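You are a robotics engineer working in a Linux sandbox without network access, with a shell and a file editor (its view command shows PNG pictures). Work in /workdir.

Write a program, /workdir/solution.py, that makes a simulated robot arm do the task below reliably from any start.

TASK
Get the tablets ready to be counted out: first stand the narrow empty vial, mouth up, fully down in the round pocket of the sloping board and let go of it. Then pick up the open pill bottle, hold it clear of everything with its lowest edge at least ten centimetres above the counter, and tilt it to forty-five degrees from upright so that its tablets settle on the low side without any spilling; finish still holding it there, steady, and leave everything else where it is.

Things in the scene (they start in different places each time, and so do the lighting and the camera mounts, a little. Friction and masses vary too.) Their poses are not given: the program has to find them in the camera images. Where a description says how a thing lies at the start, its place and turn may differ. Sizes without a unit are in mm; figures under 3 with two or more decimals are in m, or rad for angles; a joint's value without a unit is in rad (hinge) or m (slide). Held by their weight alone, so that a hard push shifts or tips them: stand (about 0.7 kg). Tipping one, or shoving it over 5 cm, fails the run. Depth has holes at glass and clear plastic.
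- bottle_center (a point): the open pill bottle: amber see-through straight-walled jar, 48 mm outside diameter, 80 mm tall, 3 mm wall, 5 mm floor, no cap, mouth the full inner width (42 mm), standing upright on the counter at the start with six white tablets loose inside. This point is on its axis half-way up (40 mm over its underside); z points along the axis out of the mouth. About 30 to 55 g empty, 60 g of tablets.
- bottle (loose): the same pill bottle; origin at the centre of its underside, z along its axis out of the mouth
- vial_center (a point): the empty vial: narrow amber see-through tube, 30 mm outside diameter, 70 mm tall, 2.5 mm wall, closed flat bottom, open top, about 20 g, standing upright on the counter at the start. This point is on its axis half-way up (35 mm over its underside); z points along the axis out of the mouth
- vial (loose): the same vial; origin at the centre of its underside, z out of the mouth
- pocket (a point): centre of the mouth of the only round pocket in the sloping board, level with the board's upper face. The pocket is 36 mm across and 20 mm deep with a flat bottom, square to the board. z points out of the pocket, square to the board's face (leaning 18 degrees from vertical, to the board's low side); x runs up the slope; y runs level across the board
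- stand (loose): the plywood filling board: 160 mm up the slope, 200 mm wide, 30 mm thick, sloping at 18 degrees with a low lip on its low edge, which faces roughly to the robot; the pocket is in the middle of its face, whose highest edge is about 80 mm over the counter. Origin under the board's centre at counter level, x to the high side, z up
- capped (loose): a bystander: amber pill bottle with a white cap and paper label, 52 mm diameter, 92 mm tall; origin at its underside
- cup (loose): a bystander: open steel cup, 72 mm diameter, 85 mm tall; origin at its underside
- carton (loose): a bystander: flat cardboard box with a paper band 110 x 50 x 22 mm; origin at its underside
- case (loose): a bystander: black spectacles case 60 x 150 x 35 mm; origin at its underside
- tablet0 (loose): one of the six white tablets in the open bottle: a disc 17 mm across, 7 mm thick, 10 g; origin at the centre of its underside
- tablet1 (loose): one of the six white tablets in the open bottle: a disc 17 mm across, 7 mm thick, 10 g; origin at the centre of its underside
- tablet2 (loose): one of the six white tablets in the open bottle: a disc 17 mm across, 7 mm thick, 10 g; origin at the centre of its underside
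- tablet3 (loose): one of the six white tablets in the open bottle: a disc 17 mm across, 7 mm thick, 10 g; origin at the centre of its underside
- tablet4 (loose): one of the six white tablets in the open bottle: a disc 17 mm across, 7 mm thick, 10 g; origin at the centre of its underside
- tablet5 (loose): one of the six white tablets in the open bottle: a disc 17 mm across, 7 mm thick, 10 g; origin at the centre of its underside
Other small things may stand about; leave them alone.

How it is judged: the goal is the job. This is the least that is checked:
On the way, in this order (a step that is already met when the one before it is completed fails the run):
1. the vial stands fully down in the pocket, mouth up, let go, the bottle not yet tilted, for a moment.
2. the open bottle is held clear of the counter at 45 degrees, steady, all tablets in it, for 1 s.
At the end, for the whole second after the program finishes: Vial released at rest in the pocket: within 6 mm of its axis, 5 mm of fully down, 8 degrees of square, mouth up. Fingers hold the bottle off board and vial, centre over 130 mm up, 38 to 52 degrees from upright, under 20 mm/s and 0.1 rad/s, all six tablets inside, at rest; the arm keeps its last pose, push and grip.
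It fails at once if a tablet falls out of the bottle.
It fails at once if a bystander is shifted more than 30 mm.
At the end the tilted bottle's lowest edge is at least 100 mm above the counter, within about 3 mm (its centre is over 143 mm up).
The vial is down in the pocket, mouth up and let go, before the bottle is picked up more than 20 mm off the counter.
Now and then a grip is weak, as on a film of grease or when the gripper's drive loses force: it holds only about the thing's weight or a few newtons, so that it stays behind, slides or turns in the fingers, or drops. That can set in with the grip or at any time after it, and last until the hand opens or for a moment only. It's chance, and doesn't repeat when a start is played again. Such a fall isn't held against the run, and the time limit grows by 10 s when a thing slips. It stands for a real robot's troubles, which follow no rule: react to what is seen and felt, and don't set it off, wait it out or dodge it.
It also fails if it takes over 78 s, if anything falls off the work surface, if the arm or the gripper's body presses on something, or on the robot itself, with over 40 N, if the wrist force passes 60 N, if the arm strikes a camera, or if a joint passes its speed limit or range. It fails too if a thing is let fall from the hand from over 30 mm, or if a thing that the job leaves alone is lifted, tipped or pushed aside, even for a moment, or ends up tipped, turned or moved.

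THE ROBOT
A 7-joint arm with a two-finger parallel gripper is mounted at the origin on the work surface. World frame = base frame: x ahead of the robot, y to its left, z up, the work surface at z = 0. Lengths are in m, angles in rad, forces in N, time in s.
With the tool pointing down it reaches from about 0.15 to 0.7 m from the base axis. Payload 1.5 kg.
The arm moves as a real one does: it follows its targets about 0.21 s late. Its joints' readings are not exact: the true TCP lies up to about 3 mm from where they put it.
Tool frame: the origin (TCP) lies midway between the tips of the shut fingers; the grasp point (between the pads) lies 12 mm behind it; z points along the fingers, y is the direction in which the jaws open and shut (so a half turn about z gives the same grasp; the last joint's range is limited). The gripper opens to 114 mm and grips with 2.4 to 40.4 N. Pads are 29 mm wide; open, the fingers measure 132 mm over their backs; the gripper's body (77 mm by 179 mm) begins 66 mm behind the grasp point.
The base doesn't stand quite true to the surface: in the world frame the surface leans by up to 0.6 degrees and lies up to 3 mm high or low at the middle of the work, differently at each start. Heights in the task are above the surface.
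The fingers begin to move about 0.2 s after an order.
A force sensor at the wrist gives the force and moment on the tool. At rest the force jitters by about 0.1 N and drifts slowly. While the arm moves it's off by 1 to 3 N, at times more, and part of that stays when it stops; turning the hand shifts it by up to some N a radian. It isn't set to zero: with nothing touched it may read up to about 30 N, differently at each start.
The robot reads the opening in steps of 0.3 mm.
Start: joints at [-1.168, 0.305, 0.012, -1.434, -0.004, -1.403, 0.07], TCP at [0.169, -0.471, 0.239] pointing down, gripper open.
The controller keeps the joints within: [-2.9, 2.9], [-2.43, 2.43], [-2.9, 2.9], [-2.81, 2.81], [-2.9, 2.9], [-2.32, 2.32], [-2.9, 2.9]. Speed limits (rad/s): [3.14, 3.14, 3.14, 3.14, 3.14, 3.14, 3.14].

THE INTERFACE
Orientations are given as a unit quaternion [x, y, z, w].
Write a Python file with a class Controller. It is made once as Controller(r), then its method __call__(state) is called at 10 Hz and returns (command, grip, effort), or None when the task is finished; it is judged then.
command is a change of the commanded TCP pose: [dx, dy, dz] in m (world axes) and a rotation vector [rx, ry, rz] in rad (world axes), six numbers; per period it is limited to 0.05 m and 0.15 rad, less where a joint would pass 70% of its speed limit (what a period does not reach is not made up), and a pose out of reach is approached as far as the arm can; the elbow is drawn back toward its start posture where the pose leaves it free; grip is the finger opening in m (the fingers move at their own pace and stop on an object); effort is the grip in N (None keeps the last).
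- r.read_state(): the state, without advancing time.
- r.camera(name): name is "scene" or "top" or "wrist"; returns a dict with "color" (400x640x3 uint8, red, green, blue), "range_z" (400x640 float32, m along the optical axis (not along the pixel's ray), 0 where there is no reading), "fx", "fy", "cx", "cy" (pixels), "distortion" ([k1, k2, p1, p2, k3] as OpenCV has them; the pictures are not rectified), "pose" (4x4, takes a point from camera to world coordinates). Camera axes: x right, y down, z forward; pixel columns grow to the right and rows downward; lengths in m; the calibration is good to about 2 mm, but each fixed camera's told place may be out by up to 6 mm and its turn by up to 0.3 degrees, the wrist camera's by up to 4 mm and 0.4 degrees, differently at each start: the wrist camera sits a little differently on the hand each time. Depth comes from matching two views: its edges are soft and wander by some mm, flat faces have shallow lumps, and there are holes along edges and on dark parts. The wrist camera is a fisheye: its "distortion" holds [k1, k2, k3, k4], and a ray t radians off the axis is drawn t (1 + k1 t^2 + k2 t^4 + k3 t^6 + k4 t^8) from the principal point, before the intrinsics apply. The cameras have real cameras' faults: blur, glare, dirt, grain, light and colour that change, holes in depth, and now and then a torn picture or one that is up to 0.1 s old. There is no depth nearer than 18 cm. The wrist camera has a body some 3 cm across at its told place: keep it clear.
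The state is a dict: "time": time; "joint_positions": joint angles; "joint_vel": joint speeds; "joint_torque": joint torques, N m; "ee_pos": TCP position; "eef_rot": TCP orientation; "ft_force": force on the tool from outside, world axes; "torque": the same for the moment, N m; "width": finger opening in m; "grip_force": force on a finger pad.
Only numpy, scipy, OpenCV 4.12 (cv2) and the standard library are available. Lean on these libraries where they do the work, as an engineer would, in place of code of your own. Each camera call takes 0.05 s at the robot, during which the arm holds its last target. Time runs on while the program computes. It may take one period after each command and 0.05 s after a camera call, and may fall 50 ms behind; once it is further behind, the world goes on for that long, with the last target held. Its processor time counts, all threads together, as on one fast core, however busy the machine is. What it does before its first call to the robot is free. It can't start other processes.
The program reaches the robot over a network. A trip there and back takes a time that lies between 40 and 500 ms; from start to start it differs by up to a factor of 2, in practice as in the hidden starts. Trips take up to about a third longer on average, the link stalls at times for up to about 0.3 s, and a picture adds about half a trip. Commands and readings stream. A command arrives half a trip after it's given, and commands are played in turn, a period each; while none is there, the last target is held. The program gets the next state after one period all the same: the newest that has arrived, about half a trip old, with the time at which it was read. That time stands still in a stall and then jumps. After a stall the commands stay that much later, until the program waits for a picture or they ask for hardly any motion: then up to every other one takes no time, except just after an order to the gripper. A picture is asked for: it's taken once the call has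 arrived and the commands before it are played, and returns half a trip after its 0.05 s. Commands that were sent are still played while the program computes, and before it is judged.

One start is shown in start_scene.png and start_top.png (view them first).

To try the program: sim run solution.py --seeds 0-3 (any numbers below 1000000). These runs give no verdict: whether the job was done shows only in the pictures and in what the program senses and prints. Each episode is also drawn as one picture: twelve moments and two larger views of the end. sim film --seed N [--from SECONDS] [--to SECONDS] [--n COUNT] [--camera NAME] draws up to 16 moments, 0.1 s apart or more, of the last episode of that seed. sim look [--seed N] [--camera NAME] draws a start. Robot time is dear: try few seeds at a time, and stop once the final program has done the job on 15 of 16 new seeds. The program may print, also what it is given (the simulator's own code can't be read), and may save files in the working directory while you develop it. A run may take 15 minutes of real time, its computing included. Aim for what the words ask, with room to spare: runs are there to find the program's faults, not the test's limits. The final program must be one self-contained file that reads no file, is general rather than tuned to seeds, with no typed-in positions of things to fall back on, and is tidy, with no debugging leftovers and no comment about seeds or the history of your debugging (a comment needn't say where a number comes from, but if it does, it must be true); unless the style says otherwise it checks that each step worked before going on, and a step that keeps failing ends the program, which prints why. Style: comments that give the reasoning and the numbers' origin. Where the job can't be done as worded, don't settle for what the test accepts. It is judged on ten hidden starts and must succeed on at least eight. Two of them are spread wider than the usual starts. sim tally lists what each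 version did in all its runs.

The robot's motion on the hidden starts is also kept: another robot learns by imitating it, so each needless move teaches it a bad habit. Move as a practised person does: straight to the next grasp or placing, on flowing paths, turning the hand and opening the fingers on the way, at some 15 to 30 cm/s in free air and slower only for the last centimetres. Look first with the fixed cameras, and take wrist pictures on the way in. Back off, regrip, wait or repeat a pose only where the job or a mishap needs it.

View /workdir/start_scene.png

View /workdir/start_top.png

```bash
cd /workdir; ls -la; sim --help; sim run --help; sim look --help; sim film --help; nproc; python3 -c "import numpy,scipy,cv2;print(numpy.__version__,scipy.__version__,cv2.__version__)"; python3 -c "import matplotlib"
```

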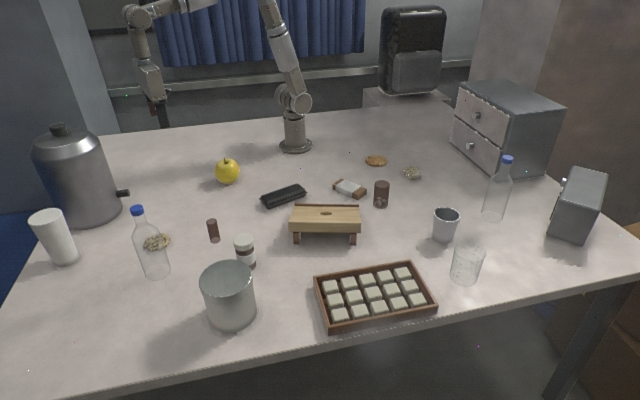

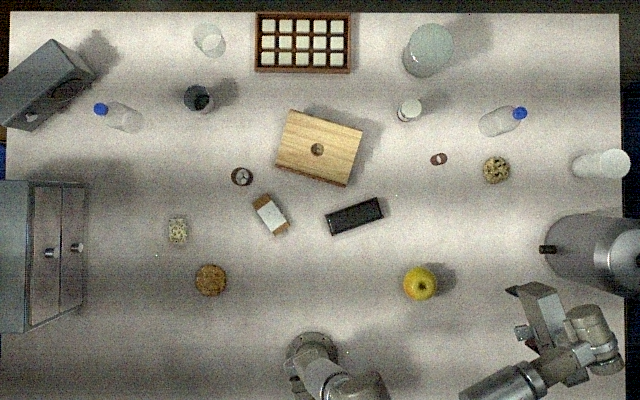

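```text
total 852
drwxr-xr-x  3 agent agent   4096 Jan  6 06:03 .
drwxr-xr-x 23 root  root    4096 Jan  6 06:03 ..
drwxr-xr-x  2 agent agent   4096 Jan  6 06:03 pics
-rw-r--r--  1 agent agent 319415 Jan  1  1970 start_scene.png
-rw-r--r--  1 agent agent 539752 Jan  1  1970 start_top.png
usage: sim [-h] {run,look,film,tally} ...

positional arguments:
  {run,look,film,tally}

options:
  -h, --help            show this help message and exit
usage: sim run [-h] [--seeds SEEDS] [--film] program

positional arguments:
  program

options:
  -h, --help     show this help message and exit
  --seeds SEEDS
  --film
usage: sim look [-h] [--seed SEED] [--camera CAMERA]

options:
  -h, --help       show this help message and exit
  --seed SEED
  --camera CAMERA
usage: sim film [-h] [--seed SEED] [--from START] [--to STOP] [--n N]
                [--camera CAMERA]

options:
  -h, --help       show this help message and exit
  --seed SEED
  --from START
  --to STOP
  --n N
  --camera CAMERA
4
2.3.5 1.16.1 4.12.0
Traceback (most recent call last):
  File "<string>", line 1, in <module>
    import matplotlib
ModuleNotFoundError: No module named 'matplotlib'
```

```bash
cd /workdir; mkdir -p data; cat > cap.py <<'E'
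import numpy as np, pickle, time, os
class Controller:
    def __init__(s,r):
        s.r=r
    def __call__(s,st):
        d={'state':st}
        for n in ('scene','top','wrist'): d[n]=s.r.camera(n)
        d['top2']=s.r.camera('top'); d['scene2']=s.r.camera('scene')
        d['state2']=s.r.read_state()
        k=len([f for f in os.listdir('/workdir/data') if f.startswith('cap')])
        pickle.dump(d,open('/workdir/data/cap%d.pkl'%k,'wb'))
        print(k,st,d['state2']['time'])
        if k==0:
          for n in ('scene','top','wrist'): print({a:b for a,b in d[n].items() if a not in('color','range_z')})
        return None
E
sim run cap.py --seeds 0-0; ls data pics
```

```text
seed 0: ran (2.18 s)
  peaks (forces smoothed over 0.04 s; joint_speed as a share of its limit): {'wrist_N': 0.01, 'joint_speed': 0.0}
  printed:
    0 {'time': 0.0, 'joint_positions': array([-1.16688112e+00,  3.04899325e-01,  1.45387045e-02, -1.43392579e+00,
            1.23260347e-03, -1.40005712e+00,  6.89370845e-02]), 'joint_vel': array([-0.00126033, -0.00113818, -0.00179774,  0.00085923, -0.00057327,
            0.00234709, -0.00446424]), 'joint_torque': array([-1.25651419e-01, -1.97719493e+01, -6.18174307e-01,  1.05834068e+01,
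           -4.31510408e-01, -1.05605675e-03,  4.45310806e-03]), 'ee_pos': array([ 0.17261645, -0.47019938,  0.2382447 ]), 'eef_rot': array([ 0.81902382, -0.5737511 ,  0.00261285, -0.00168296]), 'ft_force': array([  7.16019244,  14.03511434, -23.52624495]), 'torque': array([ 0.46123359, -0.01547958,  0.12943331]), 'grip_force': 0.0, 'width': 0.11416299999999999} 0.8333
    {'fx': 392.41, 'fy': 391.91, 'cx': 322.59, 'cy': 199.52, 'distortion': array([-5.412e-02,  6.110e-02, -9.800e-04, -9.000e-05, -2.060e-02]), 'pose': array([[ 0.22673352,  0.55847368, -0.79793424,  1.46181033],
           [ 0.97389758, -0.12096593,  0.19206964, -0.240879  ],
           [ 0.01074299, -0.82065486, -0.5713232 ,  0.76004007],
           [ 0.        ,  0.        ,  0.        ,  1.        ]])}
    {'fx': 490.5, 'fy': 490.5, 'cx': 316.42, 'cy': 177.2, 'distortion': array([-0.,  0.,  0.,  0.,  0.]), 'pose': array([[-0.00735635, -0.99798052,  0.06309328,  0.41899591],
           [-0.99996588,  0.00757875,  0.00328624, -0.02583223],
           [-0.00375777, -0.06306696, -0.99800222,  1.32842394],
           [ 0.        ,  0.        ,  0.        ,  1.        ]])}
    {'fx': 419.3, 'fy': 419.0, 'cx': 319.5, 'cy': 199.5, 'distortion': array([-0.012,  0.   ,  0.   ,  0.   ]), 'pose': array([[-0.93962503, -0.3297273 , -0.09156805,  0.19919106],
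           [-0.34216617,  0.90118576,  0.2660574 , -0.54568279],
           [-0.00520657,  0.28132568, -0.95959822,  0.4031308 ],
           [ 0.        ,  0.        ,  0.        ,  1.        ]])}
1 run
data:
cap0.pkl

pics:
```

```bash
cd /workdir; sim run cap.py --seeds 1-15 | grep -c ran; ls data pics . ; cat > v.py <<'E'
import pickle,cv2,numpy as np
D=[pickle.load(open(f'data/cap{k}.pkl','rb')) for k in range(16)]
for n in ('top','scene'):
  for j in range(2):
    im=[D[k][n]['color'][...,::-1] for k in range(j*8,j*8+8)]
    cv2.imwrite(f'pics/{n}{j}.png',np.vstack([np.hstack(im[i:i+2]) for i in range(0,8,2)]))
for d in D: print(d['top']['pose'][:3,3].round(3),d['scene']['pose'][:3,3].round(3),d['top']['fx'],d['scene']['fx'],d['wrist']['fx'],d['state2']['time'],d['state']['ee_pos'].round(3))
E
python3 v.py
```

```text
15
.:
cap.py
data
pics
start_scene.png
start_top.png

data:
cap0.pkl
cap1.pkl
cap10.pkl
cap11.pkl
cap12.pkl
cap13.pkl
cap14.pkl
cap15.pkl
cap2.pkl
cap3.pkl
cap4.pkl
cap5.pkl
cap6.pkl
cap7.pkl
cap8.pkl
cap9.pkl

pics:
[ 0.419 -0.026  1.328] [ 1.462 -0.241  0.76 ] 490.5 392.41 419.3 0.8333 [ 0.173 -0.47   0.238]
[ 0.412 -0.012  1.35 ] [ 1.473 -0.248  0.753] 490.5 392.41 419.3 0.9667 [ 0.172 -0.468  0.236]
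[ 0.412 -0.007  1.348] [ 1.471 -0.26   0.714] 490.5 392.41 419.3 0.675 [ 0.17  -0.468  0.237]
[ 0.411 -0.018  1.352] [ 1.481 -0.22   0.743] 490.5 392.41 419.3 0.7667 [ 0.171 -0.468  0.236]
[ 4.090e-01 -1.000e-03  1.354e+00] [ 1.479 -0.234  0.743] 490.5 392.41 419.3 0.8667 [ 0.173 -0.47   0.238]
[ 0.393 -0.028  1.331] [ 1.451 -0.258  0.725] 490.5 392.41 419.3 0.7917 [ 0.172 -0.468  0.236]
[ 0.412 -0.008  1.336] [ 1.468 -0.256  0.743] 490.5 392.41 419.3 0.8167 [ 0.171 -0.468  0.234]
[ 0.449 -0.025  1.342] [ 1.469 -0.245  0.747] 490.5 392.41 419.3 1.025 [ 0.171 -0.47   0.238]
[4.360e-01 1.000e-03 1.344e+00] [ 1.496 -0.238  0.716] 490.5 392.41 419.3 0.75 [ 0.172 -0.47   0.236]
[ 0.421 -0.004  1.351] [ 1.474 -0.227  0.725] 490.5 392.41 419.3 0.95 [ 0.172 -0.471  0.236]
[ 0.447 -0.021  1.358] [ 1.47  -0.234  0.737] 490.5 392.41 419.3 0.875 [ 0.171 -0.47   0.238]
[0.411 0.007 1.34 ] [ 1.463 -0.227  0.764] 490.5 392.41 419.3 0.8417 [ 0.172 -0.468  0.236]
[ 0.403 -0.012  1.354] [ 1.454 -0.218  0.746] 490.5 392.41 419.3 1.05 [ 0.173 -0.47   0.238]
[ 0.444 -0.015  1.354] [ 1.491 -0.239  0.741] 490.5 392.41 419.3 0.7 [ 0.172 -0.471  0.238]
[ 0.426 -0.003  1.344] [ 1.477 -0.244  0.743] 490.5 392.41 419.3 0.8667 [ 0.172 -0.47   0.238]
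[ 0.406 -0.014  1.35 ] [ 1.462 -0.267  0.728] 490.5 392.41 419.3 0.875 [ 0.172 -0.47   0.238]
```

View /workdir/pics/top0.png

View /workdir/pics/top1.png

View /workdir/pics/scene0.png

View /workdir/pics/scene1.png

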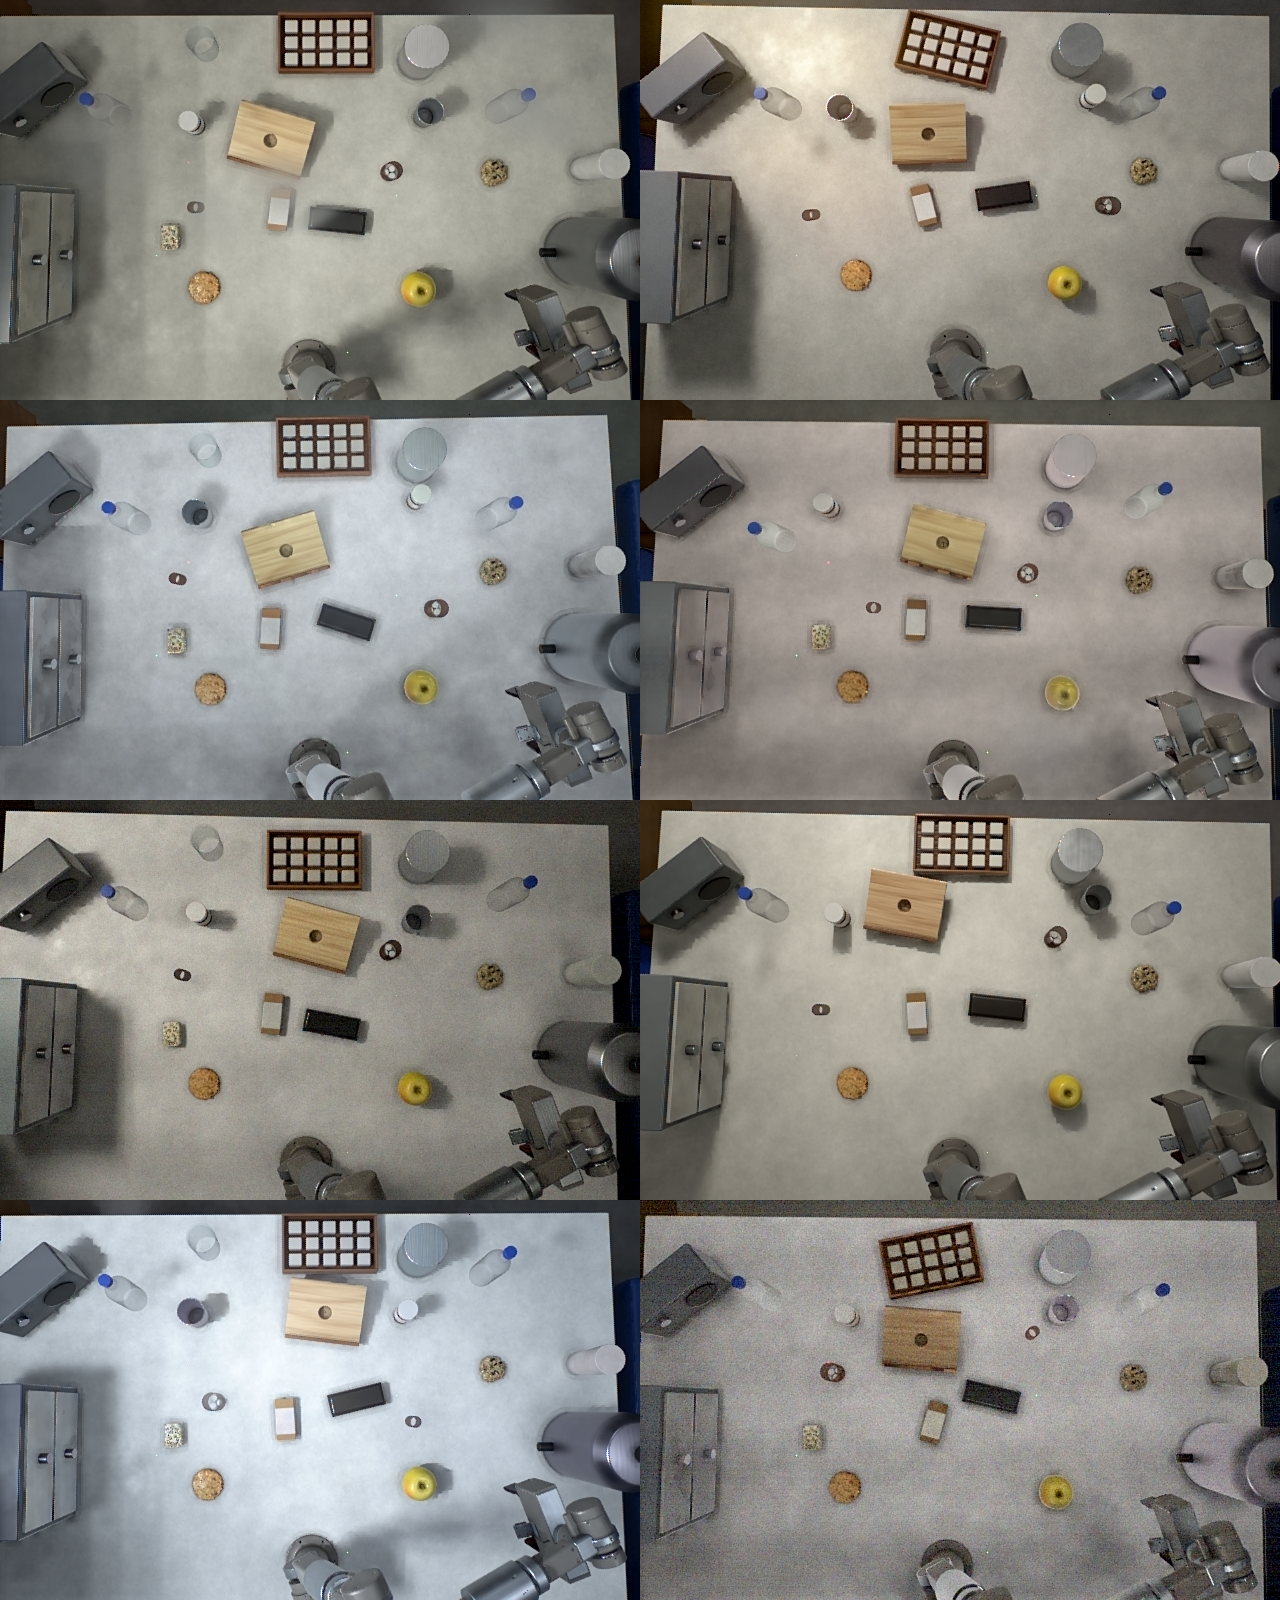

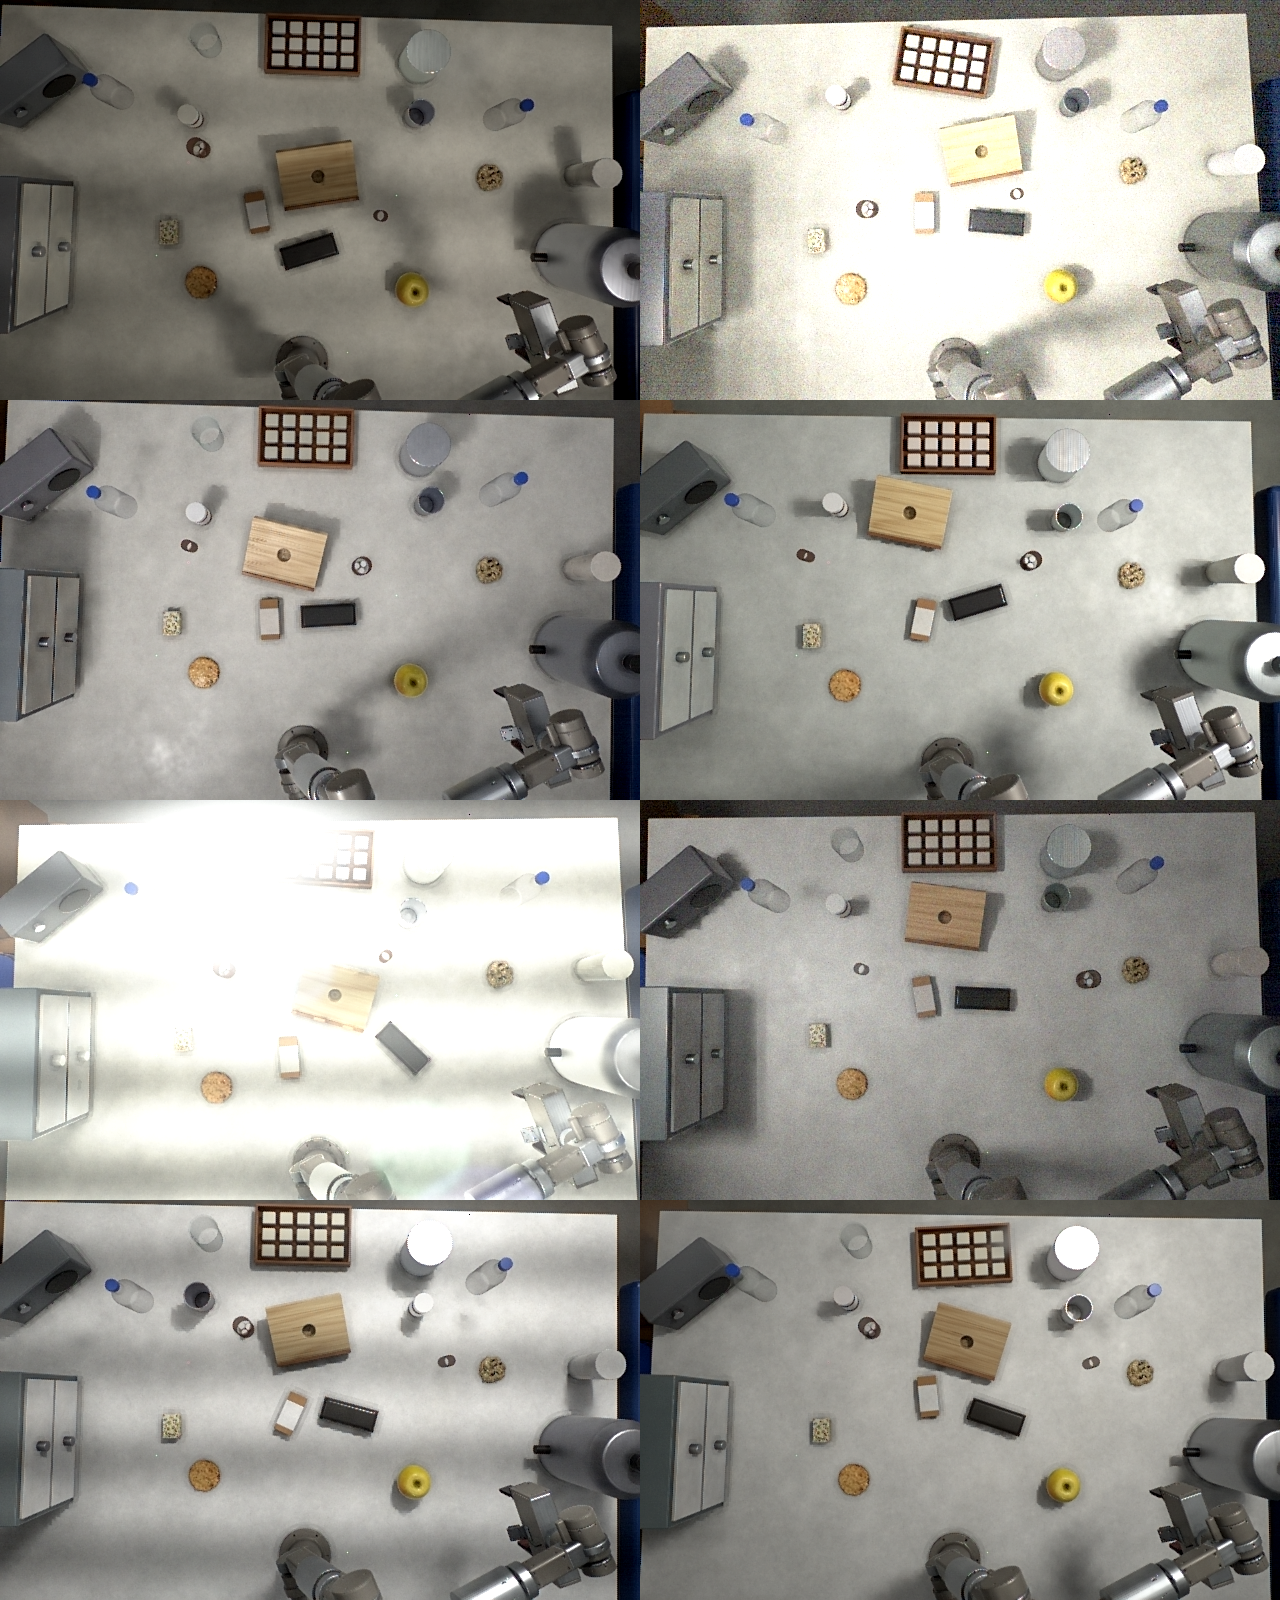

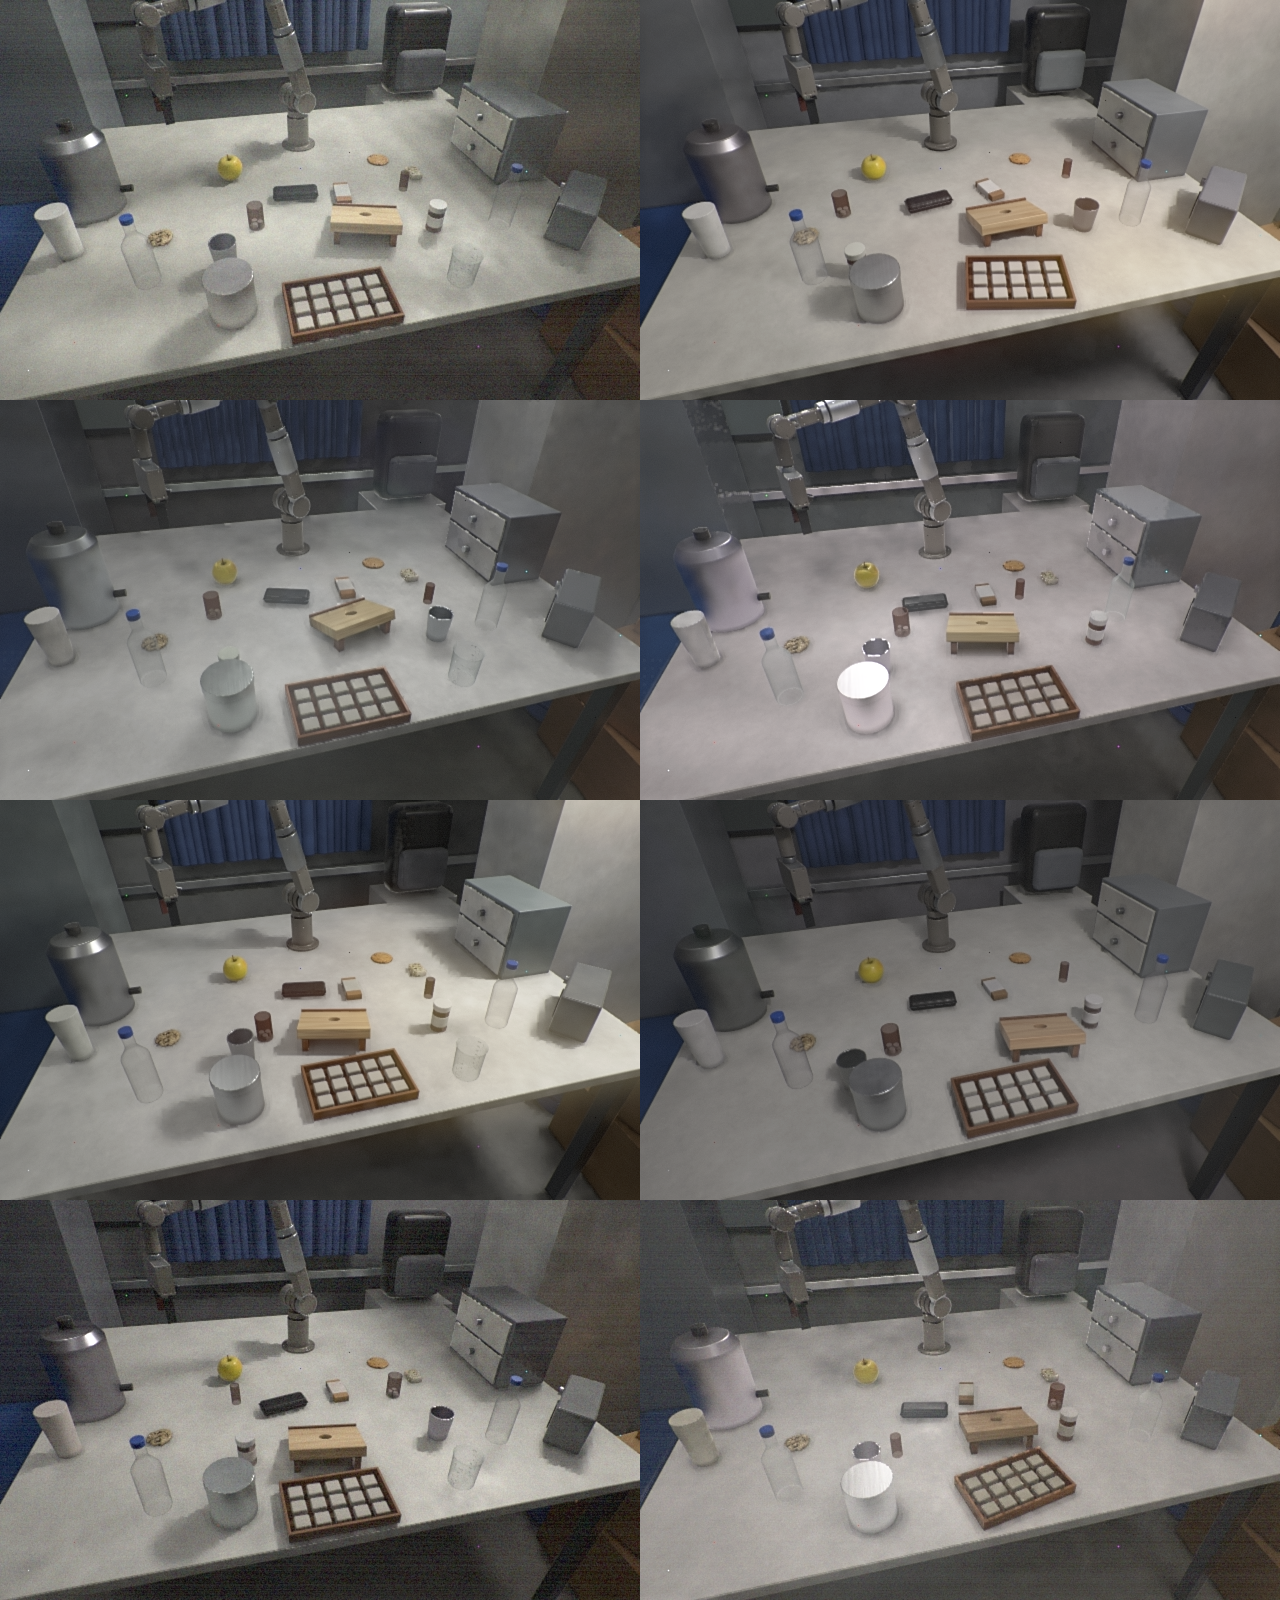

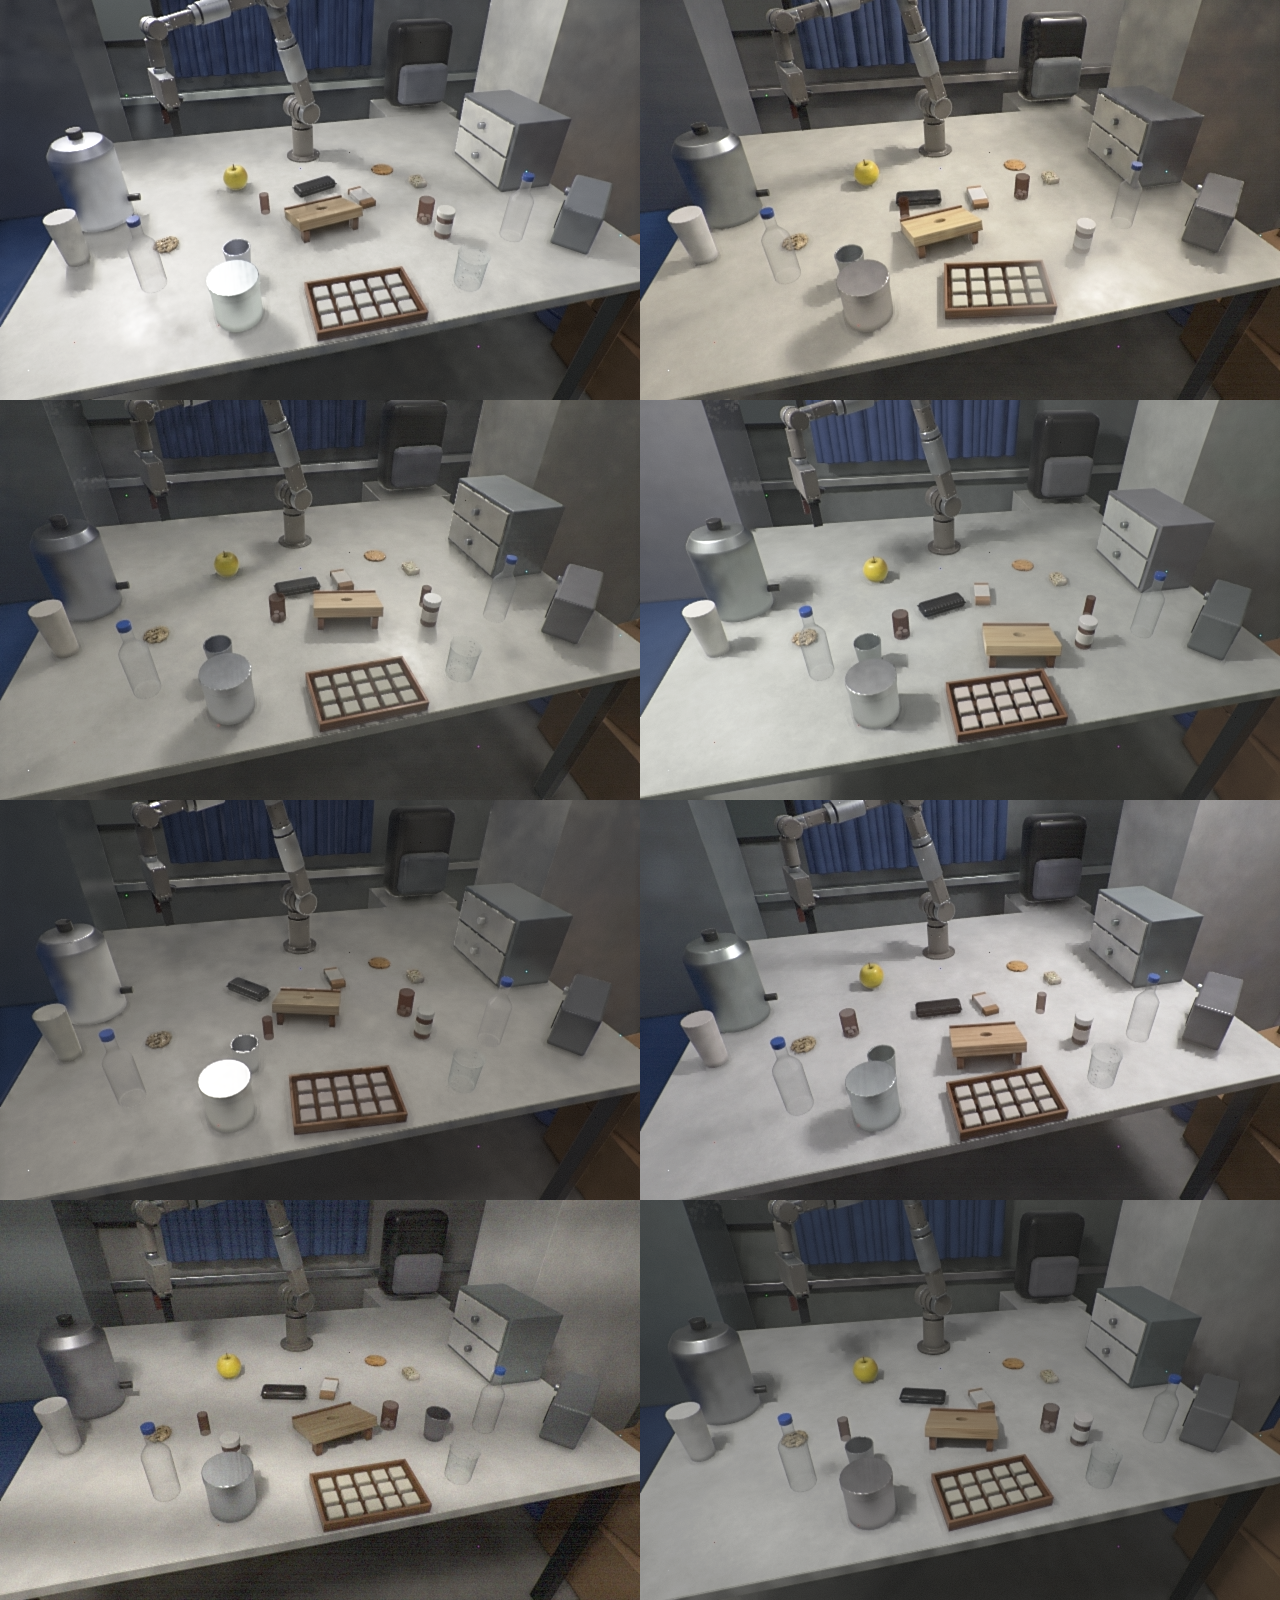

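```bash
cd /workdir; cat > v.py <<'E'
import pickle,cv2,numpy as np
D=[pickle.load(open(f'data/cap{k}.pkl','rb')) for k in range(16)]
def cloud(c):
    u,v=np.meshgrid(np.arange(640.),np.arange(400.))
    K=np.array([[c['fx'],0,c['cx']],[0,c['fy'],c['cy']],[0,0,1]])
    p=np.stack([u,v],-1).reshape(-1,1,2)
    n=(cv2.fisheye.undistortPoints if len(c['distortion'])==4 else cv2.undistortPoints)(p,K,c['distortion']).reshape(400,640,2)
    P=np.dstack([n,np.ones((400,640))])*c['range_z'][...,None]
    return P@c['pose'][:3,:3].T+c['pose'][:3,3]
def hv(c):
    z=cloud(c)[...,2]; im=cv2.applyColorMap(np.clip((z+.02)/.13*255,0,255).astype(np.uint8),cv2.COLORMAP_TURBO); im[c['range_z']==0]=0; return im
rows=[]
for k in (0,12):
  rows.append(np.hstack([hv(D[k]['top']),hv(D[k]['scene'])]))
rows.append(np.hstack([D[0]['wrist']['color'][...,::-1],hv(D[0]['wrist'])]))
rows.append(np.hstack([D[12]['wrist']['color'][...,::-1],D[12]['top2']['color'][...,::-1]]))
cv2.imwrite('pics/a.png',np.vstack(rows))
from scipy.spatial.transform import Rotation as R
np.set_printoptions(precision=4,suppress=True)
for d in D[:3]:
  Rt=R.from_quat(d['state']['eef_rot']).as_matrix(); print(Rt.T@d['wrist']['pose'][:3,:3], Rt.T@(d['wrist']['pose'][:3,3]-d['state']['ee_pos']))
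print(Rt)
E
python3 v.py
```

View /workdir/pics/a.png

```text
[[ 0.0006 -0.9589 -0.2836]
 [ 1.      0.0004  0.0007]
 [-0.0005 -0.2836  0.9589]] [ 0.0804 -0.0001 -0.1647]
[[ 0.0008 -0.9589 -0.2838]
 [ 1.      0.0007  0.0006]
 [-0.0003 -0.2838  0.9589]] [ 0.0804 -0.0003 -0.1646]
[[-0.0008 -0.9589 -0.2838]
 [ 1.     -0.0009  0.0002]
 [-0.0005 -0.2838  0.9589]] [ 0.0804  0.0006 -0.1646]
[[ 0.3403 -0.9403  0.0022]
 [-0.9403 -0.3403  0.0054]
 [-0.0043 -0.0039 -1.    ]]
```

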